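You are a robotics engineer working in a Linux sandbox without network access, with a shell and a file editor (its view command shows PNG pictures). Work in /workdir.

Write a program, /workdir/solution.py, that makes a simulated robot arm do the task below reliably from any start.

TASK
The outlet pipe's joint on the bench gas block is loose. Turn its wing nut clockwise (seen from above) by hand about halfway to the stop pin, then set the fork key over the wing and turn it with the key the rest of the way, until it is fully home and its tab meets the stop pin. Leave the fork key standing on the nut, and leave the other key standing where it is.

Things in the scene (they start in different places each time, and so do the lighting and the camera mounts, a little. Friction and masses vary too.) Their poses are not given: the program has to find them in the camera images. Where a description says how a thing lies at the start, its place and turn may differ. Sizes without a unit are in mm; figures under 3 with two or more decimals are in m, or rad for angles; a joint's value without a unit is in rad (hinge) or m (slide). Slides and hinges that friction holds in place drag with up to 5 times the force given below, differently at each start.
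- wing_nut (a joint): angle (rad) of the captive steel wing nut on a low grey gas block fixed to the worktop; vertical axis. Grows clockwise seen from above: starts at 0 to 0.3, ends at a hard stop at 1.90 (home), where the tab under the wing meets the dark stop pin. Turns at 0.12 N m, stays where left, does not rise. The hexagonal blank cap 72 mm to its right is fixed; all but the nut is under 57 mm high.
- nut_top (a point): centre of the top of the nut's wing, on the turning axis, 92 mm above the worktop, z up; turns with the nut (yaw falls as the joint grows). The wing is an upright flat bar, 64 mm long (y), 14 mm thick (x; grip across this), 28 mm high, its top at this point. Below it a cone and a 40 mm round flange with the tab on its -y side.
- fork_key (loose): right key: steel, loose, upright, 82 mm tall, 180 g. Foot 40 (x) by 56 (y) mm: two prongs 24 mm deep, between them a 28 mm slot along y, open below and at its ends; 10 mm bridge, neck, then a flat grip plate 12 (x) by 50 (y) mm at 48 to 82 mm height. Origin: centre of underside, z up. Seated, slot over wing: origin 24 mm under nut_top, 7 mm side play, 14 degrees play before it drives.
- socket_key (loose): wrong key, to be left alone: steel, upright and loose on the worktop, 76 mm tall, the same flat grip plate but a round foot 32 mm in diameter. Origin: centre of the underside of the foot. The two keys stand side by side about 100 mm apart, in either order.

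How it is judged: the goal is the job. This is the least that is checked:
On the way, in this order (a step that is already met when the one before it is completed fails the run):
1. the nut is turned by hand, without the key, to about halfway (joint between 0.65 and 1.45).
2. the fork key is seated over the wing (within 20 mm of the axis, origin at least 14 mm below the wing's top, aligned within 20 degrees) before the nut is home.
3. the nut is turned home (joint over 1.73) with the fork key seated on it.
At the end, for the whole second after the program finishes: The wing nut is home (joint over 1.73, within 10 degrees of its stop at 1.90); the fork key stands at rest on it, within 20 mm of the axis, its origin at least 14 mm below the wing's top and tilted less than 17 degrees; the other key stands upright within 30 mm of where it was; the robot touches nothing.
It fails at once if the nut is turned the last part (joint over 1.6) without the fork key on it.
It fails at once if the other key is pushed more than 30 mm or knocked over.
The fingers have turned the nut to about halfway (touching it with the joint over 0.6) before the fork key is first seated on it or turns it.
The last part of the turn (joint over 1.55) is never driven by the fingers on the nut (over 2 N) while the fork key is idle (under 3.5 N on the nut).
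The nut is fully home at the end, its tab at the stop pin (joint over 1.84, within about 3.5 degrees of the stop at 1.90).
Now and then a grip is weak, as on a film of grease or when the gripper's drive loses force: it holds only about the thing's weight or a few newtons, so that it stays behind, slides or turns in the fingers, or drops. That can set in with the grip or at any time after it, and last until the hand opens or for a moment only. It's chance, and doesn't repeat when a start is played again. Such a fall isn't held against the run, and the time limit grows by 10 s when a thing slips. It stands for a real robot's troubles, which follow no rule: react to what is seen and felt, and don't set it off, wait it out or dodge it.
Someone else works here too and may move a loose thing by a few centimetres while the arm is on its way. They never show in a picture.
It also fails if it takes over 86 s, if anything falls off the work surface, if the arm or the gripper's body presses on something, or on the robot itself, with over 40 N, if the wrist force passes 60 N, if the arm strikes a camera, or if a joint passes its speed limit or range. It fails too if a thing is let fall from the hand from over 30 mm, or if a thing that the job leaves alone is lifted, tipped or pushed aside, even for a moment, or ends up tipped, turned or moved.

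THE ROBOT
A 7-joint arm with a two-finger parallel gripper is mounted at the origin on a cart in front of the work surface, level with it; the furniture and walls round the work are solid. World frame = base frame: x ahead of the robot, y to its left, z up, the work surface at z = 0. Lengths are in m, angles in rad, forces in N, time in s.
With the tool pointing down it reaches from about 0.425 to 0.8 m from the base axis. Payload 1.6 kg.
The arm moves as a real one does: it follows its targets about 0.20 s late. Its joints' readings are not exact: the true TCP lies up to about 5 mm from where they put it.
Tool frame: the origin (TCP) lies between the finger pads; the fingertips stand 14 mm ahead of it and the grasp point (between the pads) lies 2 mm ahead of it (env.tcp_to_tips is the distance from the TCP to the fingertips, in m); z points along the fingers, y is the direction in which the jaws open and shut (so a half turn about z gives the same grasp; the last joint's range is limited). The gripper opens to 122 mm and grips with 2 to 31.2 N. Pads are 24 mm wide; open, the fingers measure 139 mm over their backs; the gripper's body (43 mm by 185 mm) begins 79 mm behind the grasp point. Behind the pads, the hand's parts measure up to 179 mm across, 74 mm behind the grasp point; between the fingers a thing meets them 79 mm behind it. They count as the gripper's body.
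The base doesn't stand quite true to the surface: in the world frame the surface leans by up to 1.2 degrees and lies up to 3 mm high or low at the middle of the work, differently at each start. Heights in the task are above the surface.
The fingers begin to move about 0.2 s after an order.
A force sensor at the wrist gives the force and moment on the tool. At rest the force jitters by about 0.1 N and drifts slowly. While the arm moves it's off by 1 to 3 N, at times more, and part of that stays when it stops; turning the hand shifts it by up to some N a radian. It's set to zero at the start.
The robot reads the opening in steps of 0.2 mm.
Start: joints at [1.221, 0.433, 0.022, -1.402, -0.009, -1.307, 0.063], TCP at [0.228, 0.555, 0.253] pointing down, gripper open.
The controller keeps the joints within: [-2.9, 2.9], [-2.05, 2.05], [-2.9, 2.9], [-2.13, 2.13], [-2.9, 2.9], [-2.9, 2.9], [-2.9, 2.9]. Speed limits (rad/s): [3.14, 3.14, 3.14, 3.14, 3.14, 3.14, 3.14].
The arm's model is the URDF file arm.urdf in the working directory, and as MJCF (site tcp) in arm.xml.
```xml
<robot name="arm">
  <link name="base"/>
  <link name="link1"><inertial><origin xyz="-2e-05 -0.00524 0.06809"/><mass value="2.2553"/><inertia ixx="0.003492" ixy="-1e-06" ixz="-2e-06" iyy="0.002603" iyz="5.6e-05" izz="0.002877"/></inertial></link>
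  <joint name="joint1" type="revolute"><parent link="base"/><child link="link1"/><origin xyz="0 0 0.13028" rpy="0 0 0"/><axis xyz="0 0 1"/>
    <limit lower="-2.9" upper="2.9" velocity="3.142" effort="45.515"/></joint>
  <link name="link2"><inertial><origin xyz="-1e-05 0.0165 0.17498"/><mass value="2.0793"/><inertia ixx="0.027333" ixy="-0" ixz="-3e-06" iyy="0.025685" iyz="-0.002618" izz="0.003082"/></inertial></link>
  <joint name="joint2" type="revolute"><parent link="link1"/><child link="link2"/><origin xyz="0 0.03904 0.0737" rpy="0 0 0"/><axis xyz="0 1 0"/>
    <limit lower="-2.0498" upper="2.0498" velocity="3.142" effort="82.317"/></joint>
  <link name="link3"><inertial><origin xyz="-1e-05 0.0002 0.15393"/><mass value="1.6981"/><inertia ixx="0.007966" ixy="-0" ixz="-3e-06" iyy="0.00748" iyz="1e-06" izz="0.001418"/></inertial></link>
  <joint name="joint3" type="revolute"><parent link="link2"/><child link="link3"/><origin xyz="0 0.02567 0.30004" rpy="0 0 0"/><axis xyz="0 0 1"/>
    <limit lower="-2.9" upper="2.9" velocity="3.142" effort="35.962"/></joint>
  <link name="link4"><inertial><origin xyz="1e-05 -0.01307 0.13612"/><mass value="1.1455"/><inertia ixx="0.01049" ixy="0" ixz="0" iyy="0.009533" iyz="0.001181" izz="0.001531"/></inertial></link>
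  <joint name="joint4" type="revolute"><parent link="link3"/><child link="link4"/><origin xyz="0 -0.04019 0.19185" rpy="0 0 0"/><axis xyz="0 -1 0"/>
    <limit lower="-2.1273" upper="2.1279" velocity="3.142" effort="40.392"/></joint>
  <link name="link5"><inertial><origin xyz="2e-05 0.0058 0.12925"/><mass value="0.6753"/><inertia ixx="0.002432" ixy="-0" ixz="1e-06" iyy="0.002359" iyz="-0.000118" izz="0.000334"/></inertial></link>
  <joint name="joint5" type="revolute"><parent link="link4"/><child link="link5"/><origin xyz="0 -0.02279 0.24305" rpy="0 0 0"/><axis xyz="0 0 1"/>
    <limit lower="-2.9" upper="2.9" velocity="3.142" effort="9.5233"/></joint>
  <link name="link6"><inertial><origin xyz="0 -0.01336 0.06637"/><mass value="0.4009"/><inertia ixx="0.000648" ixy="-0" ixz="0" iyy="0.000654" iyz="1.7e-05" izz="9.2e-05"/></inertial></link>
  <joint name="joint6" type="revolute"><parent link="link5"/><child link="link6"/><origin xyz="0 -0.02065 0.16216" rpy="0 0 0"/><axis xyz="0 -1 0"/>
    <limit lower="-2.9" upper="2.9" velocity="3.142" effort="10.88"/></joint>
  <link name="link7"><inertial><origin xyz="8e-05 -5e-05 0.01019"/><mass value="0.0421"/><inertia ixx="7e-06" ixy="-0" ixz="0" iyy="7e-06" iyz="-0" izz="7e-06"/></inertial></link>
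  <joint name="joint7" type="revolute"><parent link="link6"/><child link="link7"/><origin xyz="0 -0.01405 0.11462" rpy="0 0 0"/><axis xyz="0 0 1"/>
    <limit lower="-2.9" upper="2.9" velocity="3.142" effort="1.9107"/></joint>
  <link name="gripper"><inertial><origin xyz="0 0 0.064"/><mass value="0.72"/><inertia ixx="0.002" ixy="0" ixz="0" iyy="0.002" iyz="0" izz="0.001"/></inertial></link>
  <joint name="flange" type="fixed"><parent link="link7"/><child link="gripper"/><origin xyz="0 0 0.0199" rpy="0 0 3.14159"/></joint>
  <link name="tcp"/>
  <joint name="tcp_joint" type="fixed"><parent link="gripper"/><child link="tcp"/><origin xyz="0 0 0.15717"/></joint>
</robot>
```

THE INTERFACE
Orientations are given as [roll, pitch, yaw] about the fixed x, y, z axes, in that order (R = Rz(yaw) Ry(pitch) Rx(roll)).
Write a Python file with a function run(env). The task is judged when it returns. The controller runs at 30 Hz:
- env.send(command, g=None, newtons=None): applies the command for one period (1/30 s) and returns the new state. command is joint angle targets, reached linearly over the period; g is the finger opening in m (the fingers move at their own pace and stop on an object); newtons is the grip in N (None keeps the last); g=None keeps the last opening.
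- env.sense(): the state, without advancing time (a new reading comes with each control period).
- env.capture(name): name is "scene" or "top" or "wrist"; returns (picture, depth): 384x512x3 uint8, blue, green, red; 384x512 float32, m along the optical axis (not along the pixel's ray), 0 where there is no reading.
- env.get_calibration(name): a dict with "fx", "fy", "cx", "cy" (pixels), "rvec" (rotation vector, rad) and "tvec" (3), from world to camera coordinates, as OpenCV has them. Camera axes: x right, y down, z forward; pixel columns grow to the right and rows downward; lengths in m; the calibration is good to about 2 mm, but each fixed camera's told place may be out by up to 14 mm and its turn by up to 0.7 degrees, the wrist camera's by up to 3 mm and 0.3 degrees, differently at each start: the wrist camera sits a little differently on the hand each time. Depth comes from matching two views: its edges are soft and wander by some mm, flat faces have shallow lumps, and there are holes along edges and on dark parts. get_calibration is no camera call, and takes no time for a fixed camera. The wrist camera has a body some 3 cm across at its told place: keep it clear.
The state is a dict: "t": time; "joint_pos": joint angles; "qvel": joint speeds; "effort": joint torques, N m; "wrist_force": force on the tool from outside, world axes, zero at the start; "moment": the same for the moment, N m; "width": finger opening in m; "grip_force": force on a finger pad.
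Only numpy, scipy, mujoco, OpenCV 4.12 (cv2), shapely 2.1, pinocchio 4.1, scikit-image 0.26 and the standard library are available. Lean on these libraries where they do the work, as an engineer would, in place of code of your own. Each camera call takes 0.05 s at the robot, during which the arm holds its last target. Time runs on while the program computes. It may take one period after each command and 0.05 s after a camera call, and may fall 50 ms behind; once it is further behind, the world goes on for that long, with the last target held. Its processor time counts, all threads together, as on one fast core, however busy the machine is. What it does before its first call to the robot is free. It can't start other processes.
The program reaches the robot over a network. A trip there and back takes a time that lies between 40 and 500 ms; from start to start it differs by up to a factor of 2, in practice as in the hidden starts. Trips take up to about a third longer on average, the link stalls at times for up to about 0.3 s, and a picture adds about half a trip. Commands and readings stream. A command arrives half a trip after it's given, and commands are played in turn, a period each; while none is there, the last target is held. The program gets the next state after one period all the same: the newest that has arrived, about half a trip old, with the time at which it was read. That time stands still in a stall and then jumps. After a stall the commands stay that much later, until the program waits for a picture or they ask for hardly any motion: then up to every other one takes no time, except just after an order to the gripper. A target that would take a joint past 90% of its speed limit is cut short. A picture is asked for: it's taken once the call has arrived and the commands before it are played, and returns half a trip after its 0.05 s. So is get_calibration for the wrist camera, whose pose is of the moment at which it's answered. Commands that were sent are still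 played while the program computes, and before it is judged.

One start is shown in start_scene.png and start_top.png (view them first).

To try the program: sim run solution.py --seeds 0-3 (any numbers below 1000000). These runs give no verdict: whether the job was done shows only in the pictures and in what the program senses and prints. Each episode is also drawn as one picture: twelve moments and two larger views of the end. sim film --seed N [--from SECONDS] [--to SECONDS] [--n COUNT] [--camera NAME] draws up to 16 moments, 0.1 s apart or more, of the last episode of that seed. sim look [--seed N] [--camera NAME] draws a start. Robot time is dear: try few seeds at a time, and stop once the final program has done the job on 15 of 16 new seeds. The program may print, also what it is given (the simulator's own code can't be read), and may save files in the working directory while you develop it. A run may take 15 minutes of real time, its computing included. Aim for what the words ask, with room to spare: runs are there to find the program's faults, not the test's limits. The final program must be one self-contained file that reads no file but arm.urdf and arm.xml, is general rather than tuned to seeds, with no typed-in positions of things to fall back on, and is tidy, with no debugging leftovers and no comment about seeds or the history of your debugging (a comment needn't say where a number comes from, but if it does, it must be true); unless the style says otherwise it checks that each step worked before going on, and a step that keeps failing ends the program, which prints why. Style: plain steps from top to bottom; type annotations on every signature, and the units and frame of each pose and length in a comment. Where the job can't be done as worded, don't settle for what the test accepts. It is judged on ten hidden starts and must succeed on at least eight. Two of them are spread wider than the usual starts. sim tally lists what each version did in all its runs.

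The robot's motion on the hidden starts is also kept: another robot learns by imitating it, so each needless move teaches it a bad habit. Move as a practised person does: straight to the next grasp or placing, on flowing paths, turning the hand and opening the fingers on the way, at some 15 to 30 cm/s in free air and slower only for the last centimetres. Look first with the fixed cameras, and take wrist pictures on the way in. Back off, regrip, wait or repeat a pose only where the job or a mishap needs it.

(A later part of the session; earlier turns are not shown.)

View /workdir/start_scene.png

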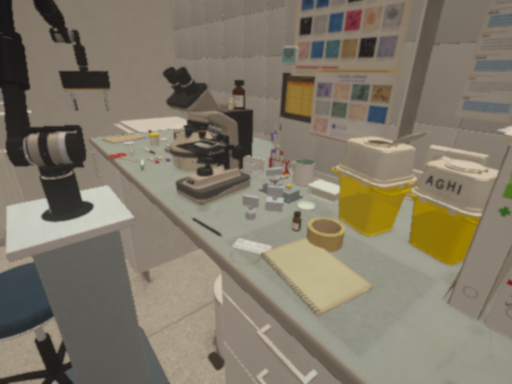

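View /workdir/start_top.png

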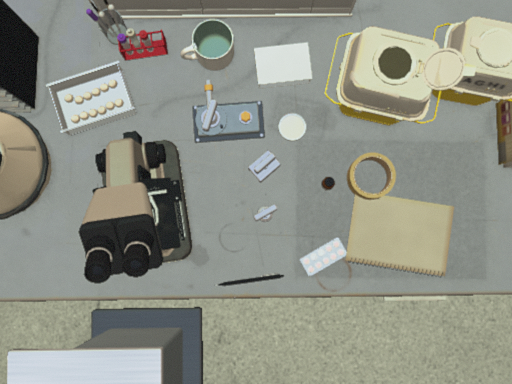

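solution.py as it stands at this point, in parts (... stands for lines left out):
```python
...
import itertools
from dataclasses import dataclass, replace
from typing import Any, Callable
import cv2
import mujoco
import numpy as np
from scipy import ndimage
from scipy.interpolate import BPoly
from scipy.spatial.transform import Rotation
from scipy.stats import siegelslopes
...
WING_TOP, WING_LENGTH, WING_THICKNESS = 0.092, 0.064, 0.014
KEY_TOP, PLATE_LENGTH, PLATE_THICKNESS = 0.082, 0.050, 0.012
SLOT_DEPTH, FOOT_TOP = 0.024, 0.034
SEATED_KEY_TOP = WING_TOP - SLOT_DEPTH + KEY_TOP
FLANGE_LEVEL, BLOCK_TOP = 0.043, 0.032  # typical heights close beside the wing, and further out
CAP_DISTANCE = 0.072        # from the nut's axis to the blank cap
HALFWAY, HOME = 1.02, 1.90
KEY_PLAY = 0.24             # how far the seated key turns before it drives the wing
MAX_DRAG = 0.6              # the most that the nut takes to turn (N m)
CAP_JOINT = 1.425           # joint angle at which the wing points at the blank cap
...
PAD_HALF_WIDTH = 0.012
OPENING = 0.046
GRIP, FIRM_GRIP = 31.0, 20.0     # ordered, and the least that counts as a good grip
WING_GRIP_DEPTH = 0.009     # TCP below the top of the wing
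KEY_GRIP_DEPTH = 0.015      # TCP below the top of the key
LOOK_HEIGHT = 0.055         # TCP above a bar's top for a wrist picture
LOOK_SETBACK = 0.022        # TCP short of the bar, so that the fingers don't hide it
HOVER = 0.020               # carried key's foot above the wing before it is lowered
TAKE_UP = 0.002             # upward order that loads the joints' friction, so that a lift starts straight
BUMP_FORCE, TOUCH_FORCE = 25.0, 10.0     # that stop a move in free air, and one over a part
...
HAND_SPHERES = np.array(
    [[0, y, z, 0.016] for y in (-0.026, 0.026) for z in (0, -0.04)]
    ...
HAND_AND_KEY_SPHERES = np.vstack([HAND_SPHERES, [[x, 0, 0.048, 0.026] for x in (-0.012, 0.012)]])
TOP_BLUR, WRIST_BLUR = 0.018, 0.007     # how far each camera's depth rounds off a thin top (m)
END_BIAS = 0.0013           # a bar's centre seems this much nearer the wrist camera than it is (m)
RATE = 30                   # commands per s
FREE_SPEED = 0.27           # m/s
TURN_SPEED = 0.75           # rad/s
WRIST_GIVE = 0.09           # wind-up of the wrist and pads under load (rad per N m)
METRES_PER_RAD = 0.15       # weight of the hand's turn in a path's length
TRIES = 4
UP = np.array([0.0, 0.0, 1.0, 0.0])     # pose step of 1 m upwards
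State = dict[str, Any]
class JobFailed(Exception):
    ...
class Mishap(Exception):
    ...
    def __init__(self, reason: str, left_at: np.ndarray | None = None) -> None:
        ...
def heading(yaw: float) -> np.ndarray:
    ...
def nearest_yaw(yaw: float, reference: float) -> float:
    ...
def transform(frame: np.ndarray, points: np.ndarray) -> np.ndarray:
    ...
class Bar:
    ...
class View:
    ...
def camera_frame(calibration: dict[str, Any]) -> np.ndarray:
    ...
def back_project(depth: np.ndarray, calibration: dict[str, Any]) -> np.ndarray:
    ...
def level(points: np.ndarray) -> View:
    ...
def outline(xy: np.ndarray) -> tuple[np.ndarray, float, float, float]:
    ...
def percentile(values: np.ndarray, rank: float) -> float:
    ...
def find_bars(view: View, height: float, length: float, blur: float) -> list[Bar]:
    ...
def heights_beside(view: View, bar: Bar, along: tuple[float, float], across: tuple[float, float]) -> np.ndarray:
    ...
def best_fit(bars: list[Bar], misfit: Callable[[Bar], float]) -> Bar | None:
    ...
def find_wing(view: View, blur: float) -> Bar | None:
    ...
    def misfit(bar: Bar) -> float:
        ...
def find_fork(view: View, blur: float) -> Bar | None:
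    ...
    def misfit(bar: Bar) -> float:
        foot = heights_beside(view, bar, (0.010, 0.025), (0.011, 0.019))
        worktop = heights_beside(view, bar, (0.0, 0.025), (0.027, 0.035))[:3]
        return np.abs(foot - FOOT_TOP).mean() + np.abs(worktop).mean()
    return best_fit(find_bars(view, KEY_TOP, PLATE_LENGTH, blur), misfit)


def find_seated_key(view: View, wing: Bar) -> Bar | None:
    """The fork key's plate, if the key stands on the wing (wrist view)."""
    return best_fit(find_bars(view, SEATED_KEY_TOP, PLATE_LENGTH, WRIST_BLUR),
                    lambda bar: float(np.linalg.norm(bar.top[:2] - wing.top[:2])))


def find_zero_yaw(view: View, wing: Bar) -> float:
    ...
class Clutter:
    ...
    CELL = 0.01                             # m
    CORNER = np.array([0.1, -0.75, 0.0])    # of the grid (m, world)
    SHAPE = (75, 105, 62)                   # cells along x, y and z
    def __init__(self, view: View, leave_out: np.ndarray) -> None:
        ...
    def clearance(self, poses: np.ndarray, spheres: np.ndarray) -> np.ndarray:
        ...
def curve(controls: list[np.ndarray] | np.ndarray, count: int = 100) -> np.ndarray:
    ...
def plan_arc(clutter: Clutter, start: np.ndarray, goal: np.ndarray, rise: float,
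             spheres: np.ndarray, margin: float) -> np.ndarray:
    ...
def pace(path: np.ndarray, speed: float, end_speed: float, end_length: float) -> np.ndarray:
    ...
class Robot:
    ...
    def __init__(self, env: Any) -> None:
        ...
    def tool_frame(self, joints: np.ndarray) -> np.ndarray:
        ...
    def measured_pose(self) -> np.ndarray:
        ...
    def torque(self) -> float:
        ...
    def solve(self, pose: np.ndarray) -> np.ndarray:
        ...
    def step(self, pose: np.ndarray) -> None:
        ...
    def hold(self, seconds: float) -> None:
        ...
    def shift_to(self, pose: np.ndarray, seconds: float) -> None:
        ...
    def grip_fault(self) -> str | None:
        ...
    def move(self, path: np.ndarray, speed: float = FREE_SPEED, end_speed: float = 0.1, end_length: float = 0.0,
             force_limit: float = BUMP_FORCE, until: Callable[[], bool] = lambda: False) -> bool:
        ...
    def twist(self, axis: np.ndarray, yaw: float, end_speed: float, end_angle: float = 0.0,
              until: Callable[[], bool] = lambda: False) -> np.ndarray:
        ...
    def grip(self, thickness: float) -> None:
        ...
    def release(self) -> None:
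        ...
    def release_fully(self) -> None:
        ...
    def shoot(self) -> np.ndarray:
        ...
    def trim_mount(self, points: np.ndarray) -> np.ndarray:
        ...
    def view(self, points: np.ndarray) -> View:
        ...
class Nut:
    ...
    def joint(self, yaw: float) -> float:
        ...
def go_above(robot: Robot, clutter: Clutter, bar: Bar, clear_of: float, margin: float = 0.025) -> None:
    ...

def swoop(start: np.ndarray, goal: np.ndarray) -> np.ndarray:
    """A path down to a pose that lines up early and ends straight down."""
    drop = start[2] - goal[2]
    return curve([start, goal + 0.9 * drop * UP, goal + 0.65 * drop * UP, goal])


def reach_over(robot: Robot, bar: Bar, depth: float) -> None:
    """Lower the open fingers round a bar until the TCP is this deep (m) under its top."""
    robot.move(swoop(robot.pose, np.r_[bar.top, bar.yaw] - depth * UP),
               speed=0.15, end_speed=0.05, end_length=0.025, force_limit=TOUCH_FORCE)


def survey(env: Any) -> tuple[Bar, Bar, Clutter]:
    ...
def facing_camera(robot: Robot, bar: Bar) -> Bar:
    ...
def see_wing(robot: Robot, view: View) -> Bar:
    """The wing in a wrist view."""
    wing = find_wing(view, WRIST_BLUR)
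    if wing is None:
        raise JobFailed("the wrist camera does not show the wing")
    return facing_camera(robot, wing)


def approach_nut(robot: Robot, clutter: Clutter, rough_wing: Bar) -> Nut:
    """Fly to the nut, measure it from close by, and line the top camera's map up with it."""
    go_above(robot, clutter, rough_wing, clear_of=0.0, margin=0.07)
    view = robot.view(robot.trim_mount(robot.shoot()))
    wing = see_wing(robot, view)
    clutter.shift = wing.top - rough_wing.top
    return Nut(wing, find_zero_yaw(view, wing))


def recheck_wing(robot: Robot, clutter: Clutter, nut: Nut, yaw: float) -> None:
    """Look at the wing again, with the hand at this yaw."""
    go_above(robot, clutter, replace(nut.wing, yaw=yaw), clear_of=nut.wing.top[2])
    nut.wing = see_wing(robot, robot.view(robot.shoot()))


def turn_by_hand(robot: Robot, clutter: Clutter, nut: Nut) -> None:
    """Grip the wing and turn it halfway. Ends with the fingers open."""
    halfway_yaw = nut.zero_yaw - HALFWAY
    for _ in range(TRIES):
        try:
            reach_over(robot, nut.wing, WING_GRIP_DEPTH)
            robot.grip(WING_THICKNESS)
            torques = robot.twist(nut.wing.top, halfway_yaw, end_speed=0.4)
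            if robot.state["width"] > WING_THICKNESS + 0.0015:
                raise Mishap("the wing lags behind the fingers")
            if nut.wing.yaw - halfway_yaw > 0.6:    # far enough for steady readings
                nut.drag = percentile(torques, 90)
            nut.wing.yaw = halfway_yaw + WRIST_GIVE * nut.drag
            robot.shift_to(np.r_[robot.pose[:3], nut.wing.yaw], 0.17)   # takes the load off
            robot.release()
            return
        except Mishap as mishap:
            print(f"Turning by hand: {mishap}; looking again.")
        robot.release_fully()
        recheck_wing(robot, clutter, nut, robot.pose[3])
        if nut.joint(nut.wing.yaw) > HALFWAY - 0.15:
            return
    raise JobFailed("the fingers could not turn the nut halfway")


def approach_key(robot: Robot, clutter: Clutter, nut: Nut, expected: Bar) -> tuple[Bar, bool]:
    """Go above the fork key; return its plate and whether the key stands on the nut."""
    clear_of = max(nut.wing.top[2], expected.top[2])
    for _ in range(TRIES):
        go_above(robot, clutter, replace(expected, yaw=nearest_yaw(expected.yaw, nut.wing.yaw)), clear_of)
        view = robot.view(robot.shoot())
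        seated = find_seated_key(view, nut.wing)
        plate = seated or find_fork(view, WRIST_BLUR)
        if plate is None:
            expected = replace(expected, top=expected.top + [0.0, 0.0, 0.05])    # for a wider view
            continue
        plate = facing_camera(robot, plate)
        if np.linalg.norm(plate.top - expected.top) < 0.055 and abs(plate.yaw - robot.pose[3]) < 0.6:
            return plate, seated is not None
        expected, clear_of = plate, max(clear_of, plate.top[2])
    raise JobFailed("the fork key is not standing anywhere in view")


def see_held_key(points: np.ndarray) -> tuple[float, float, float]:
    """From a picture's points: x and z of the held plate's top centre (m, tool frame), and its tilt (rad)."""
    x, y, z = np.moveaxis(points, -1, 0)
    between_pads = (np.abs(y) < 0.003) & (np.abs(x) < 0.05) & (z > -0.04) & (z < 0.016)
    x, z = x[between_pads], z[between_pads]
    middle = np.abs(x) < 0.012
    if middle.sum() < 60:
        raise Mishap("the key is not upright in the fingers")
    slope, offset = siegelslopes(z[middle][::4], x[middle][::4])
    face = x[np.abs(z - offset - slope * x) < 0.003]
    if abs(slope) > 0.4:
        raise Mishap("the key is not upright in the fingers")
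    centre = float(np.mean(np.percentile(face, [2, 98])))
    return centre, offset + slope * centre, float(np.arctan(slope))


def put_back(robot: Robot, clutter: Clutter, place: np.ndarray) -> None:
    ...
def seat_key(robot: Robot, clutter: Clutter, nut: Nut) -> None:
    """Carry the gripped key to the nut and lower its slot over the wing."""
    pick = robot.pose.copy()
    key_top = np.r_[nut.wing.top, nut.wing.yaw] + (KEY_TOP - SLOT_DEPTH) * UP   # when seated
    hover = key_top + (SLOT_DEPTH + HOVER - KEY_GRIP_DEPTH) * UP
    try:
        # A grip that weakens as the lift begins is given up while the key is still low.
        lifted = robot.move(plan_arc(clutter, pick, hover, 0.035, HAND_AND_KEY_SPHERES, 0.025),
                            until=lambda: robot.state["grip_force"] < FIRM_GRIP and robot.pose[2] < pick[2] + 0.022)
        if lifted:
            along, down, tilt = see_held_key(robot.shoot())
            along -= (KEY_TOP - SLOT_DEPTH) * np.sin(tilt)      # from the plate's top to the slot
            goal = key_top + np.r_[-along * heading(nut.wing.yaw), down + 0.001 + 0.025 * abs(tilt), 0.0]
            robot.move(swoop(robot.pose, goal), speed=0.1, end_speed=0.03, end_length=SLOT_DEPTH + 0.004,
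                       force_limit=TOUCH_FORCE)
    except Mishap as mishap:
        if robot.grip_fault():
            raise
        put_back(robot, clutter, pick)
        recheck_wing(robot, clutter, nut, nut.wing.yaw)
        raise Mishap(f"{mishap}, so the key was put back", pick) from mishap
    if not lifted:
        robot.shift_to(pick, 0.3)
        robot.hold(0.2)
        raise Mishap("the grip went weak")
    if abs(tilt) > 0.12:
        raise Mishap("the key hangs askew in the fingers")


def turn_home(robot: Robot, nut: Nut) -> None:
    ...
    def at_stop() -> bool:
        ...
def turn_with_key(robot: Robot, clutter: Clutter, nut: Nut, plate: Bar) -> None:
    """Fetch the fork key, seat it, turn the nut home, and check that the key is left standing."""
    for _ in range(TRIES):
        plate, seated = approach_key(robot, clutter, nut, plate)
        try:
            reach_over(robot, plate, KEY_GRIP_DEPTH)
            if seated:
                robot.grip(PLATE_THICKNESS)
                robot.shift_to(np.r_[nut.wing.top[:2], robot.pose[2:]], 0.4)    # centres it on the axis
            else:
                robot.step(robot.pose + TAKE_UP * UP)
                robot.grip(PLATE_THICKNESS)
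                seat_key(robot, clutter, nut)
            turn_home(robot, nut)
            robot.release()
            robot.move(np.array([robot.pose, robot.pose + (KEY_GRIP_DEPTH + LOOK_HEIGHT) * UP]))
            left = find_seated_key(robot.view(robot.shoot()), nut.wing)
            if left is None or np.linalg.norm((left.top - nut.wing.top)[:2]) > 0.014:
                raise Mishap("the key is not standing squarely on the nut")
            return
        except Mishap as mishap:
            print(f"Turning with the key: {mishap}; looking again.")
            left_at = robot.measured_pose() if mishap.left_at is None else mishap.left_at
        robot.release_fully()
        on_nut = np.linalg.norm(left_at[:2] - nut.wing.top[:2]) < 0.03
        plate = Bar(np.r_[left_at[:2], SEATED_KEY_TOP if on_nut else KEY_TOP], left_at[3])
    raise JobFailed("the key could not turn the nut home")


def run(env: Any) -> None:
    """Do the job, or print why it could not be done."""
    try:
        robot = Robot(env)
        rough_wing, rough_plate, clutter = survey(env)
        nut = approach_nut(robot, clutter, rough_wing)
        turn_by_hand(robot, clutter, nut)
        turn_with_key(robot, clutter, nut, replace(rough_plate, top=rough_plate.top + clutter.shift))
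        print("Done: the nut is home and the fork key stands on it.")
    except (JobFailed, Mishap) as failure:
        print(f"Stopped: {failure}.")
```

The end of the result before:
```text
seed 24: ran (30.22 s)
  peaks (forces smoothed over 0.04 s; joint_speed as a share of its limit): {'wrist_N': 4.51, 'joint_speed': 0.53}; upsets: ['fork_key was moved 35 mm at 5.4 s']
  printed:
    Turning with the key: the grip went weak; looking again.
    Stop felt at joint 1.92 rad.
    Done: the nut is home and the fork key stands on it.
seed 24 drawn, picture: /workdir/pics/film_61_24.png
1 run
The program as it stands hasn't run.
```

```bash
cd /workdir; sim run solution.py --seeds 100-107 | grep -v drawn; sim run solution.py --seeds 108-115 | grep -v drawn; sim tally | tail -4; python -c "
import cv2,glob,numpy as np
o=[]
for s in range(100,116):
    i=cv2.imread(sorted(glob.glob(f'pics/film_*_{s}.png'))[-1])[675:]
    a=cv2.resize(i[150:320,230:400],(240,240),interpolation=cv2.INTER_CUBIC);b=cv2.resize(i[60:380,760:1080],(240,240),interpolation=cv2.INTER_AREA);cv2.putText(a,str(s),(5,25),0,.7,(0,0,255),2);o.append(np.vstack([a,b]))
cv2.imwrite('/tmp/w/m.png',np.vstack([np.hstack(o[:8]),np.hstack(o[8:])]))"
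```

View /tmp/w/m.png

```text
seed 100: ran (24.67 s, 0.1 s of it while the program computed)
  peaks (forces smoothed over 0.04 s; joint_speed as a share of its limit): {'wrist_N': 2.67, 'joint_speed': 0.37}
  printed:
    Stop felt at joint 1.91 rad.
    Done: the nut is home and the fork key stands on it.
seed 101: ran (24.92 s, 0.21 s of it while the program computed)
  peaks (forces smoothed over 0.04 s; joint_speed as a share of its limit): {'wrist_N': 6.4, 'joint_speed': 0.28}
  printed:
    Stop felt at joint 1.93 rad.
    Done: the nut is home and the fork key stands on it.
seed 102: ran (25.2 s, 0.1 s of it while the program computed)
  peaks (forces smoothed over 0.04 s; joint_speed as a share of its limit): {'wrist_N': 8.91, 'joint_speed': 0.38}; upsets: ['fork_key was moved 26 mm at 5.6 s']
  printed:
    Stop felt at joint 1.91 rad.
    Done: the nut is home and the fork key stands on it.
seed 103: ran (7.72 s, 0.09 s of it while the program computed)
  peaks (forces smoothed over 0.04 s; joint_speed as a share of its limit): {'wrist_N': 3.08, 'joint_speed': 0.2}; upsets: ['fork_key was moved 18 mm at 5.4 s']
  printed:
    Stopped: the blank cap is not beside the nut.
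seed 104: ran (25.83 s, 0.08 s of it while the program computed)
  peaks (forces smoothed over 0.04 s; joint_speed as a share of its limit): {'wrist_N': 5.75, 'joint_speed': 0.29}
  printed:
    Stop felt at joint 1.91 rad.
    Done: the nut is home and the fork key stands on it.
seed 105: ran (23.96 s, 0.1 s of it while the program computed)
  peaks (forces smoothed over 0.04 s; joint_speed as a share of its limit): {'wrist_N': 6.36, 'joint_speed': 0.42}; upsets: ['fork_key was moved 29 mm at 5.4 s']
  printed:
    Stop felt at joint 1.92 rad.
    Done: the nut is home and the fork key stands on it.
seed 106: ran (29.57 s, 0.1 s of it while the program computed)
  peaks (forces smoothed over 0.04 s; joint_speed as a share of its limit): {'wrist_N': 5.92, 'joint_speed': 0.29}
  printed:
    Turning with the key: the grip went weak; looking again.
    Stop felt at joint 1.90 rad.
    Done: the nut is home and the fork key stands on it.
seed 107: ran (8.27 s, 0.07 s of it while the program computed)
  peaks (forces smoothed over 0.04 s; joint_speed as a share of its limit): {'wrist_N': 4.04, 'joint_speed': 0.23}
  printed:
    Stopped: the blank cap is not beside the nut.
8 run
seed 108: ran (26.28 s, 0.08 s of it while the program computed)
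  peaks (forces smoothed over 0.04 s; joint_speed as a share of its limit): {'wrist_N': 4.24, 'joint_speed': 0.31}; upsets: ['fork_key was moved 27 mm at 12.0 s']
  printed:
    Stop felt at joint 1.91 rad.
    Done: the nut is home and the fork key stands on it.
seed 109: ran (25.85 s, 0.16 s of it while the program computed)
  peaks (forces smoothed over 0.04 s; joint_speed as a share of its limit): {'wrist_N': 3.74, 'joint_speed': 0.28}
  printed:
    Stop felt at joint 1.91 rad.
    Done: the nut is home and the fork key stands on it.
seed 110: stopped at 14.24 s: the arm or the gripper's body pressed on something with over 40 N (gripper body/arm wrist3 on microscope_c30) (14.24 s, 0.12 s of it while the program computed)
  peaks (forces smoothed over 0.04 s; joint_speed as a share of its limit): {'wrist_N': 41.25, 'joint_speed': 0.48}
  printed:
    Turning with the key: the hand bumped into something; looking again.
seed 111: ran (25.59 s, 0.08 s of it while the program computed)
  peaks (forces smoothed over 0.04 s; joint_speed as a share of its limit): {'wrist_N': 4.58, 'joint_speed': 0.43}
  printed:
    Stop felt at joint 1.91 rad.
    Done: the nut is home and the fork key stands on it.
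seed 112: ran (25.75 s, 0.1 s of it while the program computed)
  peaks (forces smoothed over 0.04 s; joint_speed as a share of its limit): {'wrist_N': 7.45, 'joint_speed': 0.48}
  printed:
    Stop felt at joint 1.93 rad.
    Done: the nut is home and the fork key stands on it.
seed 113: ran (26.66 s, 0.07 s of it while the program computed)
  peaks (forces smoothed over 0.04 s; joint_speed as a share of its limit): {'wrist_N': 4.17, 'joint_speed': 0.53}
  printed:
    Stop felt at joint 1.91 rad.
    Done: the nut is home and the fork key stands on it.
seed 114: ran (26.46 s, 0.28 s of it while the program computed)
  peaks (forces smoothed over 0.04 s; joint_speed as a share of its limit): {'wrist_N': 5.0, 'joint_speed': 0.5}
  printed:
    Stop felt at joint 1.92 rad.
    Done: the nut is home and the fork key stands on it.
seed 115: ran (25.12 s, 0.11 s of it while the program computed)
  peaks (forces smoothed over 0.04 s; joint_speed as a share of its limit): {'wrist_N': 5.44, 'joint_speed': 0.42}
  printed:
    Stop felt at joint 1.91 rad.
    Done: the nut is home and the fork key stands on it.
8 run
version 8, solution.py: 16 runs, on seeds 19-34; peak wrist force 8 N, highest fall 0 mm, largest shift of a thing to be left alone 5 mm
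version 9, lift.py: 1 runs, on seeds 24; peak wrist force 1 N, highest fall 0 mm, largest shift of a thing to be left alone 0 mm
version 10, inj.py: 1 runs, on seeds 24; peak wrist force 4 N, highest fall 0 mm, largest shift of a thing to be left alone 4 mm
version 11, solution.py as it stands: 16 runs, on seeds 100-115; peak wrist force 41 N, highest fall 0 mm, largest shift of a thing to be left alone 0 mm
```

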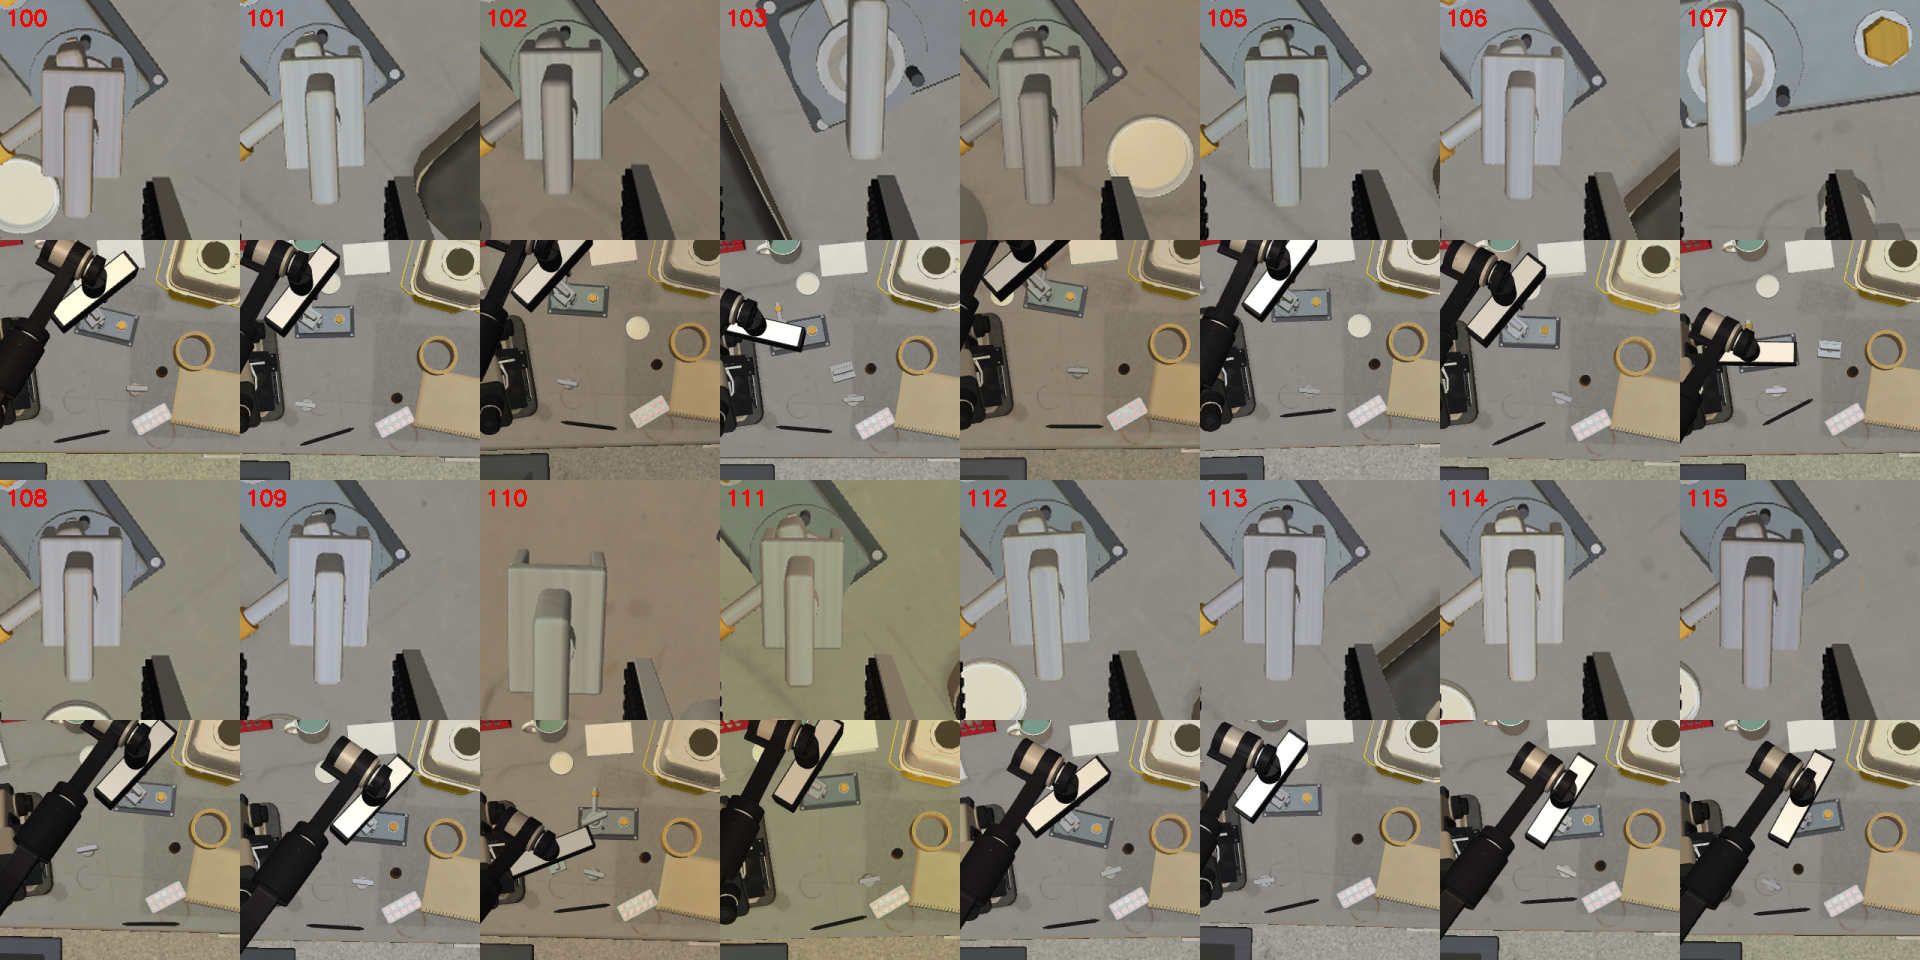

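```bash
cd /workdir; mkdir -p data; cat > grab.py <<'E'
import pickle
def run(env):
    c=env.get_calibration('top');tag='%.6f'%abs(c['tvec'][0]);print(tag)
    pickle.dump((env.capture('top'),c),open(f'data/t_{tag}.pkl','wb'))
E
cat > rec.py <<'E'
import sys,pickle,numpy as np
sys.path.insert(0,'/workdir')
import solution as S
class Rec:
    def __init__(s,env): s.e=env;s.tcp_to_tips=env.tcp_to_tips;s.log=[];s.pics=[];s.cal={};s.marks=[]
    def send(s,q,g=None,n=None):
        st=s.e.send(q,g,n);s.log.append((np.array(q),g,st));return st
    def sense(s): return s.e.sense()
    def capture(s,n):
        r=s.e.capture(n);s.pics.append((n,r,s.e.sense(),len(s.log)));return r
    def get_calibration(s,n):
        r=s.e.get_calibration(n);s.cal[n]=r;s.s0=getattr(s,'s0',None) or s.e.sense();return r
def run(env):
    r=Rec(env);old={}
    def wrap(n):
        f=old[n]=getattr(S,n)
        def g(*a,**k):
            s=env.sense()['t'];m=[n,s,len(r.log),None];r.marks.append(m);o=f(*a,**k);m[3]=repr(o)[:400];return o
        setattr(S,n,g)
    for n in ('approach_nut','turn_by_hand','approach_key','reach_over','seat_key','see_held_key','turn_home','find_seated_key'): wrap(n)
    try: S.run(r)
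    finally:
        for n,f in old.items(): setattr(S,n,f)
        tag='%.5f'%abs(r.cal['top']['tvec'][0]);print('tag',tag,[(m[0],round(m[1],1)) for m in r.marks if not m[0].startswith(('see','find'))])
        pickle.dump(dict(log=r.log,pics=r.pics,cal=r.cal,marks=r.marks,s0=r.s0),open(f'data/r_{tag}.pkl','wb'))
E
cat > an.py <<'E'
import sys,pickle,cv2,numpy as np,solution as S
np.set_printoptions(precision=2,suppress=True,linewidth=190)
def get(tag):
    d=pickle.load(open(f'data/r_{tag}.pkl','rb'))
    class E2:
        get_calibration=lambda s,n:d['cal'][n]
        sense=lambda s:d['s0']
    return d,S.Robot(E2())
def pose(r,q): r.state={'joint_pos':q};return r.measured_pose()
def trace(tag,t0,t1,k=2):
    d,r=get(tag)
    for q,g,st in d['log'][::k]:
        if t0<=st['t']<=t1:
            c=pose(r,q);m=pose(r,st['joint_pos'])
            print('%.2f'%st['t'],(c[:3]*1e3).round(1),'%.3f'%c[3],(m[:3]*1e3).round(1),'%.3f'%m[3],st['wrist_force'].round(1),st['moment'],g,'%.1f %.1f'%(st['width']*1e3,st['grip_force']))
E
sim run grab.py --seeds 100-179 > data/g.txt; sim run rec.py --seeds 24; sim run rec.py --seeds 103; cat > off.py <<'E'
import re,pickle,numpy as np,solution as S
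np.set_printoptions(precision=3,suppress=True,linewidth=190)
T=dict(re.findall(r'seed (\d+): ran.*?printed:\s+([\d.]+)',open('data/g.txt').read(),re.S))
def load(s):
    im,c=pickle.load(open(f'data/t_{T[str(s)]}.pkl','rb'))
    class E:
        get_calibration=lambda s,n:c
        capture=lambda s,n:im
    return E()
if __name__=='__main__':
  for s in T:
    try: w,f,c=S.survey(load(s))
    except Exception as e: print(s,e);continue
    H=S.HAND_SPHERES[4:];low=np.r_[w.top,w.yaw]-.009*S.UP
    n=c.clearance(np.linspace(low,low-[0,0,0,.9],9),H).min()
    k=[c.clearance(np.r_[f.top,S.nearest_yaw(f.yaw,-1.15)+a*np.pi/2]-.015*S.UP,H) for a in (0,1,-1)]
    print(s,w.top[:2],'%.2f'%w.yaw,f.top[:2],'%.2f'%S.nearest_yaw(f.yaw,-1.15),'nut %.3f'%n,'key',np.array(k),'<<<' if min(n,k[0])<.02 else '')
E
python off.py
```

```text
seed 24: ran (25.07 s, 0.12 s of it while the program computed)
  peaks (forces smoothed over 0.04 s; joint_speed as a share of its limit): {'wrist_N': 3.52, 'joint_speed': 0.28}; upsets: ['fork_key was moved 35 mm at 5.5 s']
  printed:
    Stop felt at joint 1.92 rad.
    Done: the nut is home and the fork key stands on it.
    tag 0.33764 [('approach_nut', 0.6), ('turn_by_hand', 5.8), ('reach_over', 5.8), ('approach_key', 10.1), ('reach_over', 12.5), ('seat_key', 14.7), ('turn_home', 18.8)]
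seed 24 drawn, picture: /workdir/pics/film_158_24.png
1 run
seed 103: ran (7.79 s, 0.16 s of it while the program computed)
  peaks (forces smoothed over 0.04 s; joint_speed as a share of its limit): {'wrist_N': 3.1, 'joint_speed': 0.2}; upsets: ['fork_key was moved 18 mm at 5.4 s']
  printed:
    Stopped: the blank cap is not beside the nut.
    tag 0.35480 [('approach_nut', 0.8)]
seed 103 drawn, picture: /workdir/pics/film_159_103.png
1 run
100 [ 0.573 -0.373] -0.49 [ 0.4   -0.378] -2.30 nut 0.053 key [0.07 0.06 0.06] 
101 [ 0.579 -0.287] -0.07 [ 0.463 -0.465] -1.44 nut 0.034 key [0.079 0.08  0.091] 
102 [ 0.636 -0.291] -0.42 [ 0.485 -0.383] -2.62 nut 0.053 key [0.064 0.093 0.075] 
103 [ 0.546 -0.247] -0.19 [ 0.459 -0.379] -1.19 nut 0.012 key [0.066 0.087 0.087] <<<
104 [ 0.614 -0.29 ] -0.56 [ 0.468 -0.296] -1.09 nut 0.056 key [ 0.05  -0.012 -0.012] 
105 [ 0.616 -0.294] -0.19 [ 0.502 -0.348] -0.72 nut 0.062 key [0.058 0.073 0.073] 
106 [ 0.561 -0.319] -0.15 [ 0.432 -0.291] -1.47 nut 0.044 key [ 0.026 -0.026 -0.026] 
107 [ 0.494 -0.289] -0.05 [ 0.498 -0.475] -1.60 nut -0.006 key [0.056 0.05  0.081] <<<
108 [ 0.579 -0.422] -0.26 [ 0.318 -0.332] -2.04 nut 0.023 key [0.061 0.023 0.023] 
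109 [ 0.527 -0.421] -0.26 [ 0.4  -0.31] -1.20 nut 0.052 key [ 0.021 -0.022 -0.022] 
110 [ 0.507 -0.39 ] -0.21 [ 0.411 -0.296] 0.33 nut 0.052 key [-0.015 -0.006  0.036] <<<
111 [ 0.602 -0.337] -0.10 [ 0.479 -0.444] -2.26 nut 0.053 key [0.075 0.077 0.078] 
112 [ 0.535 -0.336] -0.57 [ 0.364 -0.37 ] -0.06 nut 0.062 key [0.065 0.063 0.078] 
113 [ 0.571 -0.289] -0.22 [ 0.428 -0.346] 0.38 nut 0.036 key [0.035 0.04  0.071] 
114 [ 0.498 -0.407] -0.04 [ 0.378 -0.331] -2.63 nut 0.062 key [0.014 0.032 0.018] <<<
115 [ 0.523 -0.389] 0.01 [ 0.437 -0.488] -2.15 nut 0.052 key [0.088 0.06  0.06 ] 
116 [ 0.526 -0.37 ] -0.08 [ 0.313 -0.337] -0.57 nut 0.062 key [0.045 0.053 0.085] 
117 [ 0.564 -0.408] -0.46 [ 0.381 -0.433] -2.19 nut 0.028 key [0.078 0.083 0.083] 
118 [ 0.548 -0.377] -0.31 [ 0.445 -0.291] -2.05 nut 0.062 key [ 0.013 -0.009 -0.009] <<<
119 [ 0.549 -0.299] -0.60 [ 0.43 -0.39] -0.02 nut 0.052 key [0.071 0.076 0.078] 
120 [ 0.504 -0.317] -0.10 [ 0.328 -0.411] -2.26 nut 0.016 key [0.07  0.097 0.097] <<<
121 [ 0.55 -0.36] -0.18 [ 0.353 -0.364] -1.18 nut 0.053 key [0.061 0.052 0.052] 
122 [ 0.515 -0.297] -0.29 [ 0.309 -0.294] -1.36 nut 0.018 key [0.024 0.003 0.003] <<<
123 [ 0.571 -0.368] -0.33 [ 0.436 -0.466] -0.68 nut 0.061 key [0.087 0.09  0.09 ] 
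124 [ 0.552 -0.376] -0.03 [ 0.388 -0.357] -1.71 nut 0.062 key [0.069 0.041 0.041] 
125 [ 0.552 -0.285] -0.47 [ 0.436 -0.369] 0.38 nut 0.042 key [0.055 0.05  0.074] 
126 [ 0.562 -0.391] -0.07 [ 0.356 -0.332] -1.81 nut 0.049 key [0.068 0.013 0.013] 
127 [ 0.469 -0.373] -0.06 [ 0.526 -0.258] -2.37 nut 0.062 key [-0.02   0.016 -0.01 ] <<<
128 [ 0.532 -0.397] -0.33 [ 0.295 -0.3  ] 0.01 nut 0.055 key [0.02  0.008 0.041] 
129 [ 0.532 -0.303] -0.02 [ 0.466 -0.456] -1.14 nut 0.030 key [0.078 0.074 0.074] 
130 [ 0.613 -0.276] -0.21 [ 0.494 -0.422] -1.97 nut 0.052 key [0.068 0.064 0.081] 
131 [ 0.588 -0.293] -0.33 [ 0.361 -0.369] -1.46 nut 0.053 key [0.074 0.054 0.054] 
132 [ 0.462 -0.297] -0.32 [ 0.54  -0.444] 0.08 nut -0.014 key [0.062 0.068 0.068] <<<
133 [ 0.53  -0.401] -0.23 [ 0.463 -0.312] 0.26 nut 0.053 key [0.009 0.002 0.067] <<<
134 [ 0.499 -0.43 ] -0.14 [ 0.348 -0.43 ] -1.76 nut 0.062 key [0.067 0.095 0.095] 
135 [ 0.594 -0.34 ] -0.18 [ 0.351 -0.396] -1.10 nut 0.062 key [0.087 0.068 0.068] 
136 [ 0.585 -0.374] -0.29 [ 0.455 -0.475] -2.07 nut 0.054 key [0.085 0.084 0.085] 
137 [ 0.589 -0.309] -0.19 [ 0.437 -0.312] -0.82 nut 0.053 key [0.035 0.02  0.02 ] 
138 [ 0.572 -0.281] 0.03 [ 0.481 -0.447] -2.04 nut 0.020 key [0.075 0.07  0.08 ] 
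139 [ 0.519 -0.333] -0.61 [ 0.386 -0.316] -1.56 nut 0.054 key [ 0.033 -0.008 -0.008] 
140 [ 0.581 -0.27 ] -0.31 [ 0.416 -0.426] 0.37 nut 0.045 key [0.067 0.08  0.08 ] 
141 [ 0.475 -0.315] -0.63 [ 0.524 -0.474] -2.43 nut 0.028 key [0.025 0.025 0.079] 
142 [ 0.523 -0.357] -0.03 [ 0.345 -0.332] -1.63 nut 0.062 key [0.067 0.027 0.027] 
143 [ 0.525 -0.399] -0.15 [ 0.356 -0.408] -1.98 nut 0.062 key [0.088 0.06  0.06 ] 
144 [ 0.596 -0.29 ] -0.47 [ 0.49 -0.37] -1.63 nut 0.052 key [0.083 0.07  0.07 ] 
145 [ 0.507 -0.385] -0.46 [ 0.354 -0.311] -2.33 nut 0.062 key [0.045 0.025 0.025] 
146 [ 0.621 -0.304] -0.23 [ 0.473 -0.432] -1.61 nut 0.053 key [0.096 0.064 0.064] 
147 [ 0.52  -0.349] -0.10 [ 0.385 -0.428] -2.46 nut 0.052 key [0.078 0.065 0.065] 
148 [ 0.543 -0.286] -0.14 [ 0.53 -0.47] 0.40 nut 0.009 key [0.033 0.067 0.042] <<<
149 [ 0.469 -0.356] -0.23 [ 0.326 -0.323] -1.22 nut 0.043 key [0.043 0.025 0.025] 
150 [ 0.57  -0.408] -0.47 [ 0.532 -0.276] -1.09 nut 0.031 key [ 0.045 -0.007 -0.007] 
151 [ 0.572 -0.378] -0.17 [ 0.476 -0.296] -2.04 nut 0.048 key [0.025 0.019 0.019] 
152 [ 0.542 -0.39 ] -0.38 [ 0.433 -0.274] 0.38 nut 0.051 key [-0.025 -0.017  0.018] <<<
153 [ 0.619 -0.3  ] -0.20 [ 0.521 -0.322] 0.32 nut 0.052 key [0.031 0.027 0.037] 
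154 [ 0.539 -0.317] -0.31 [ 0.437 -0.348] -1.76 nut 0.053 key [0.052 0.043 0.043] 
155 [ 0.576 -0.298] -0.09 [ 0.436 -0.46 ] -2.08 nut 0.036 key [0.077 0.097 0.097] 
156 [ 0.469 -0.389] -0.56 [ 0.337 -0.407] -2.26 nut 0.062 key [0.091 0.077 0.077] 
157 [ 0.542 -0.359] -0.54 [ 0.308 -0.333] -1.05 nut 0.062 key [0.032 0.044 0.044] 
158 [ 0.571 -0.341] -0.18 [ 0.465 -0.351] -0.43 nut 0.062 key [0.041 0.054 0.06 ] 
159 [ 0.607 -0.31 ] -0.27 [ 0.481 -0.36 ] 0.22 nut 0.056 key [0.047 0.044 0.064] 
160 [ 0.58  -0.278] -0.21 [ 0.404 -0.436] 0.17 nut 0.042 key [0.075 0.078 0.078] 
161 [ 0.547 -0.386] -0.46 [ 0.406 -0.39 ] -1.06 nut 0.052 key [0.071 0.072 0.072] 
162 [ 0.471 -0.338] -0.26 [ 0.362 -0.363] -1.57 nut 0.040 key [0.052 0.048 0.048] 
163 [ 0.559 -0.303] 0.07 [ 0.395 -0.447] -1.32 nut 0.031 key [0.105 0.093 0.093] 
164 [ 0.536 -0.343] -0.42 [ 0.39 -0.39] -2.59 nut 0.062 key [0.072 0.069 0.066] 
165 [ 0.552 -0.288] -0.09 [ 0.445 -0.38 ] -1.58 nut 0.013 key [0.066 0.055 0.055] <<<
166 [ 0.559 -0.289] -0.39 [ 0.447 -0.288] -2.00 nut 0.040 key [ 0.009 -0.017 -0.017] <<<
167 [ 0.476 -0.302] -0.39 [ 0.387 -0.454] -2.25 nut 0.004 key [0.078 0.087 0.087] <<<
168 [ 0.6   -0.321] 0.06 [ 0.451 -0.453] 0.39 nut 0.056 key [0.065 0.087 0.087] 
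169 [ 0.44  -0.287] -0.13 [ 0.514 -0.484] -1.05 nut -0.018 key [0.039 0.034 0.034] <<<
170 [ 0.561 -0.336] 0.01 [ 0.479 -0.394] -1.24 nut 0.052 key [0.045 0.072 0.072] 
171 [ 0.62  -0.262] -0.33 [ 0.49  -0.391] -2.54 nut 0.062 key [0.065 0.091 0.076] 
172 [ 0.583 -0.411] -0.41 [ 0.512 -0.271] -1.32 nut 0.010 key [ 0.046 -0.011 -0.011] <<<
173 [ 0.571 -0.286] -0.20 [ 0.471 -0.445] -0.60 nut 0.034 key [0.073 0.076 0.076] 
174 [ 0.591 -0.306] -0.34 [ 0.477 -0.398] -0.80 nut 0.052 key [0.066 0.085 0.085] 
175 [ 0.516 -0.366] -0.60 [ 0.352 -0.321] 0.10 nut 0.062 key [0.001 0.005 0.046] <<<
176 [ 0.616 -0.297] -0.07 [ 0.459 -0.33 ] -1.24 nut 0.053 key [0.067 0.018 0.018] 
177 [ 0.61 -0.29] -0.17 [ 0.494 -0.41 ] -1.27 nut 0.052 key [0.081 0.08  0.08 ] 
178 [ 0.595 -0.282] -0.23 [ 0.496 -0.326] -2.42 nut 0.052 key [0.029 0.049 0.026] 
179 [ 0.619 -0.317] -0.40 [ 0.472 -0.423] -1.38 nut 0.062 key [0.091 0.07  0.07 ]
```

```bash
cd /workdir; cat > off3.py <<'E'
from off import *
from scipy.spatial.transform import Rotation as R
import cv2
H=S.HAND_SPHERES[4:]
def rolled(a):
    h=H.copy();h[:,:3]=R.from_euler('x',a).apply(H[:,:3]);return h
for s in T:
    w,f,c=S.survey(load(s))
    low=np.r_[w.top,w.yaw]-.009*S.UP;sw=np.linspace(low,low-[0,0,0,.9],10)
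    fp=np.r_[f.top,S.nearest_yaw(f.yaw,-1.15)]-.015*S.UP
    kt=np.linspace(low+[0,0,.052,-.7],low+[0,0,.052,-2.2],14)
    n=c.clearance(sw,H).min();k=c.clearance(fp,H);t=c.clearance(kt,H).min()
    if n<.014 or t<.02: print(s,'NUT %.3f'%n,'skew',np.array([c.clearance(sw-[0,0,0,a],H).min() for a in (.6,.75,.87)]),'cross',np.array([c.clearance(sw[:8]+[0,0,0,a],H).min() for a in (1.57,-1.57)]),'roll',np.array([max(c.clearance(sw,rolled(g*a)).min() for g in (1,-1)) for a in (.1,.2,.3,.4)]),'keyturn %.3f crossturn %.3f'%(t,c.clearance(kt+[0,0,0,1.57],H).min()))
    if k<.014: print(s,'KEY %.3f'%k,'cross',np.array([c.clearance(fp+[0,0,0,a],H) for a in (1.57,-1.57)]),'roll',np.array([max(c.clearance(fp,rolled(g*a)) for g in (1,-1)) for a in (.1,.2,.3,.4)]),'crossturn %.3f'%c.clearance(kt+[0,0,0,1.57],H).min())
e=load(110);cal=e.get_calibration(0);v=S.level(S.transform(S.camera_frame(cal),S.back_project(e.capture(0)[1],cal)))
P=v.points.reshape(-1,3);h=v.height.ravel()
for x in np.arange(.3,.62,.03):
    print('%.2f'%x,[round(float(np.percentile(P[k,1],1)),3) if (k:=(abs(P[:,0]-x)<.015)&(h>z)&(P[:,1]>-.27)&(P[:,1]<0)).any() else None for z in (.1,.14,.16,.18,.2,.22,.25,.3,.35)])
E
python off3.py; python -c "
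from an import *
trace('0.33764',13.8,15.7,2)"
```

```text
103 NUT 0.012 skew [0.023 0.013 0.006] cross [-0.006 -0.006] roll [0.02  0.029 0.038 0.048] keyturn 0.022 crossturn 0.024
107 NUT -0.006 skew [0.019 0.026 0.021] cross [-0.009 -0.009] roll [-0.003  0.001  0.007  0.016] keyturn 0.019 crossturn 0.011
110 KEY -0.015 cross [-0.006  0.036] roll [-0.004  0.007  0.018  0.027] crossturn 0.077
114 KEY 0.014 cross [0.032 0.018] roll [0.02  0.027 0.036 0.031] crossturn 0.085
118 KEY 0.013 cross [-0.009 -0.009] roll [0.018 0.024 0.03  0.024] crossturn 0.073
127 KEY -0.020 cross [ 0.016 -0.01 ] roll [-0.012 -0.001  0.01   0.021] crossturn 0.076
132 NUT -0.014 skew [0.025 0.019 0.013] cross [-0.001 -0.001] roll [-0.007  0.004  0.013  0.024] keyturn 0.014 crossturn 0.010
133 KEY 0.009 cross [0.002 0.067] roll [0.018 0.028 0.023 0.014] crossturn 0.067
141 NUT 0.028 skew [0.024 0.015 0.009] cross [-0.009 -0.009] roll [0.029 0.031 0.036 0.039] keyturn 0.018 crossturn 0.018
148 NUT 0.009 skew [0.025 0.015 0.008] cross [-0.003 -0.003] roll [0.02  0.03  0.042 0.052] keyturn 0.020 crossturn 0.023
152 KEY -0.025 cross [-0.017  0.018] roll [-0.018 -0.016 -0.008  0.002] crossturn 0.058
165 NUT 0.013 skew [0.04  0.031 0.025] cross [0.011 0.011] roll [0.023 0.034 0.045 0.056] keyturn 0.029 crossturn 0.029
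166 KEY 0.009 cross [-0.017 -0.017] roll [0.017 0.024 0.029 0.03 ] crossturn 0.045
167 NUT 0.004 skew [0.028 0.021 0.016] cross [-0.006 -0.005] roll [0.01  0.017 0.025 0.034] keyturn 0.021 crossturn 0.016
169 NUT -0.018 skew [0.005 0.015 0.022] cross [0.002 0.002] roll [-0.008  0.002  0.013  0.025] keyturn 0.013 crossturn 0.005
172 NUT 0.010 skew [0.011 0.015 0.019] cross [0.015 0.015] roll [0.011 0.009 0.007 0.008] keyturn 0.022 crossturn 0.022
175 KEY 0.001 cross [0.005 0.046] roll [0.009 0.018 0.029 0.032] crossturn 0.058
0.30 [-0.204, -0.204, -0.204, -0.204, -0.204, -0.204, -0.204, -0.204, -0.197]
0.33 [-0.216, -0.215, -0.213, -0.205, -0.205, -0.205, -0.205, -0.205, -0.202]
0.36 [-0.224, -0.224, -0.219, -0.202, -0.201, -0.201, -0.201, -0.201, -0.201]
0.39 [-0.22, -0.22, -0.209, -0.197, -0.197, -0.197, -0.197, -0.197, -0.197]
0.42 [-0.218, -0.218, -0.217, -0.216, -0.184, -0.184, -0.184, -0.184, None]
0.45 [-0.216, -0.216, -0.215, -0.213, -0.166, -0.163, -0.163, None, None]
0.48 [-0.178, -0.175, -0.171, -0.153, -0.153, -0.153, -0.153, None, None]
0.51 [-0.185, -0.184, -0.172, -0.149, -0.149, -0.148, -0.147, None, None]
0.54 [-0.166, -0.168, -0.137, -0.137, None, None, None, None, None]
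0.57 [-0.117, None, None, None, None, None, None, None, None]
0.60 [None, None, None, None, None, None, None, None, None]
13.82 [ 308.5 -396.    65.4] -2.261 [ 309.2 -395.7   83.9] -2.261 [ 1.2 -1.2  0.7] [ 0.   -0.01 -0.03] 0.046 46.0 0.0
13.88 [ 308.5 -396.    64.8] -2.261 [ 309.2 -395.8   80.7] -2.261 [ 0.9 -0.6  0.7] [ 0.01 -0.01 -0.03] 0.046 46.0 0.0
13.96 [ 308.5 -396.    64.7] -2.261 [ 309.1 -395.8   76.3] -2.261 [ 0.6 -0.1  0.7] [ 0.   -0.01 -0.02] 0.046 46.0 0.0
14.02 [ 308.5 -396.    66.7] -2.261 [ 309.  -395.8   73.3] -2.260 [ 0.6 -1.2  0.4] [ 0.   -0.01 -0.02] 0.046 46.0 0.0
14.08 [ 308.5 -396.    66.7] -2.261 [ 308.9 -395.8   70.4] -2.260 [ 0.8 -0.2  0. ] [ 0.   -0.01 -0.02] 0.0 46.0 0.0
14.16 [ 308.5 -396.    66.7] -2.261 [ 308.8 -395.8   67.8] -2.260 [ 1.3 -0.1  0.6] [ 0.01 -0.01 -0.02] 0.0 46.0 0.0
14.22 [ 308.5 -396.    66.7] -2.261 [ 308.8 -395.8   66.4] -2.260 [ 1.4  0.1 -0.4] [-0.   -0.01 -0.02] 0.0 46.0 0.0
14.28 [ 308.5 -396.    66.7] -2.261 [ 308.8 -395.8   65.7] -2.260 [ 1.  -0.1 -0.3] [-0.01 -0.02 -0.03] 0.0 46.0 0.0
14.35 [ 308.5 -396.    66.7] -2.261 [ 308.8 -395.9   65.8] -2.260 [ 1.3 -0.2  0.2] [ 0.   -0.   -0.02] 0.0 46.0 0.0
14.42 [ 308.5 -396.    66.7] -2.261 [ 308.9 -396.    65.7] -2.260 [ 1.5 -0.2 -0.1] [-0.   -0.02 -0.02] 0.0 46.0 0.0
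14.49 [ 308.5 -396.    66.7] -2.261 [ 308.8 -395.9   65.8] -2.260 [ 1.4 -0.2  0. ] [-0.01 -0.   -0.03] 0.0 40.5 0.0
14.55 [ 308.5 -396.    66.7] -2.261 [ 308.6 -395.7   65.7] -2.260 [ 1.3 -0.2 -0.2] [-0.   -0.   -0.03] 0.0 31.0 0.0
14.62 [ 308.5 -396.    66.7] -2.261 [ 308.5 -395.6   65.8] -2.260 [ 1.2 -0.3  0.2] [-0.   -0.01 -0.03] 0.0 16.8 0.0
14.68 [ 308.5 -396.    66.7] -2.261 [ 308.8 -395.9   65.7] -2.261 [ 1.4 -0.5  0.8] [ 0.07  0.01 -0.03] 0.0 11.8 31.0
14.76 [ 308.5 -396.    67.3] -2.261 [ 308.8 -395.9   65.7] -2.261 [ 1.3 -0.3 -0.4] [-0.01 -0.02 -0.03] 0.0 11.8 31.0
14.82 [ 308.5 -396.    70.9] -2.261 [ 308.8 -395.9   65.7] -2.261 [ 1.1 -0.3 -0.7] [-0.01 -0.02 -0.02] 0.0 11.8 31.0
14.88 [ 308.8 -396.    79.7] -2.260 [ 308.8 -395.9   65.7] -2.261 [ 1.2 -0.3 -0.5] [-0.   -0.02 -0.03] 0.0 11.8 31.0
14.95 [ 310.9 -395.4   93.1] -2.252 [ 308.8 -395.9   65.7] -2.261 [ 1.1 -0.3 -0.4] [-0.01 -0.01 -0.03] 0.0 11.8 31.0
15.01 [ 316.5 -394.   107.2] -2.229 [ 308.8 -395.9   65.7] -2.261 [ 1.3 -0.2 -0.3] [ 0.01 -0.02 -0.03] 0.0 11.8 31.0
15.08 [ 326.3 -391.6  118.7] -2.190 [ 308.8 -395.9   65.7] -2.261 [ 1.5 -0.4 -0.4] [-0.01 -0.03 -0.02] 0.0 11.8 31.0
15.15 [ 338.9 -388.4  127.5] -2.139 [ 307.8 -394.6   65.9] -2.261 [ 1.9 -1.1 -2.3] [-0.1  -0.09 -0.02] 0.0 11.8 31.0
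15.22 [ 352.6 -385.   134.9] -2.084 [ 304.5 -391.1   70.1] -2.261 [ 1.  -0.4 -3.4] [ 0.04  0.02 -0.03] 0.0 11.8 31.0
15.28 [ 366.7 -381.5  141.4] -2.027 [ 304.6 -391.7   78.1] -2.258 [ 0.8  0.2 -2.4] [ 0.02  0.09 -0.03] 0.0 11.8 31.0
15.35 [ 380.8 -378.   147.5] -1.970 [ 308.  -394.3   90. ] -2.248 [ 1.4 -0.7 -1.1] [-0.05  0.03 -0.03] 0.0 11.8 31.0
15.42 [ 395.1 -374.4  153.1] -1.912 [ 312.6 -395.7  101.7] -2.229 [ 1.4 -0.3 -2.7] [-0.03  0.02 -0.03] 0.0 11.8 31.0
15.48 [ 409.5 -370.8  158.4] -1.854 [ 319.1 -395.4  112.3] -2.198 [ 0.6 -0.3 -1.5] [-0.05  0.05 -0.04] 0.0 11.8 31.0
15.56 [ 424.  -367.2  163.5] -1.796 [ 331.1 -391.5  122.3] -2.148 [ 1.  -0.3 -1.5] [-0.01  0.08 -0.03] 0.0 11.8 31.0
15.62 [ 438.5 -363.6  168.3] -1.737 [ 346.2 -387.6  129.9] -2.094 [ 1.7 -0.9 -3.3] [ 0.01 -0.03 -0.04] 0.0 11.8 31.0
15.68 [ 453.1 -360.   172.8] -1.679 [ 359.9 -384.2  137.8] -2.043 [ 2.   1.  -2.4] [ 0.01 -0.02 -0.03] 0.0 11.8 31.0
```

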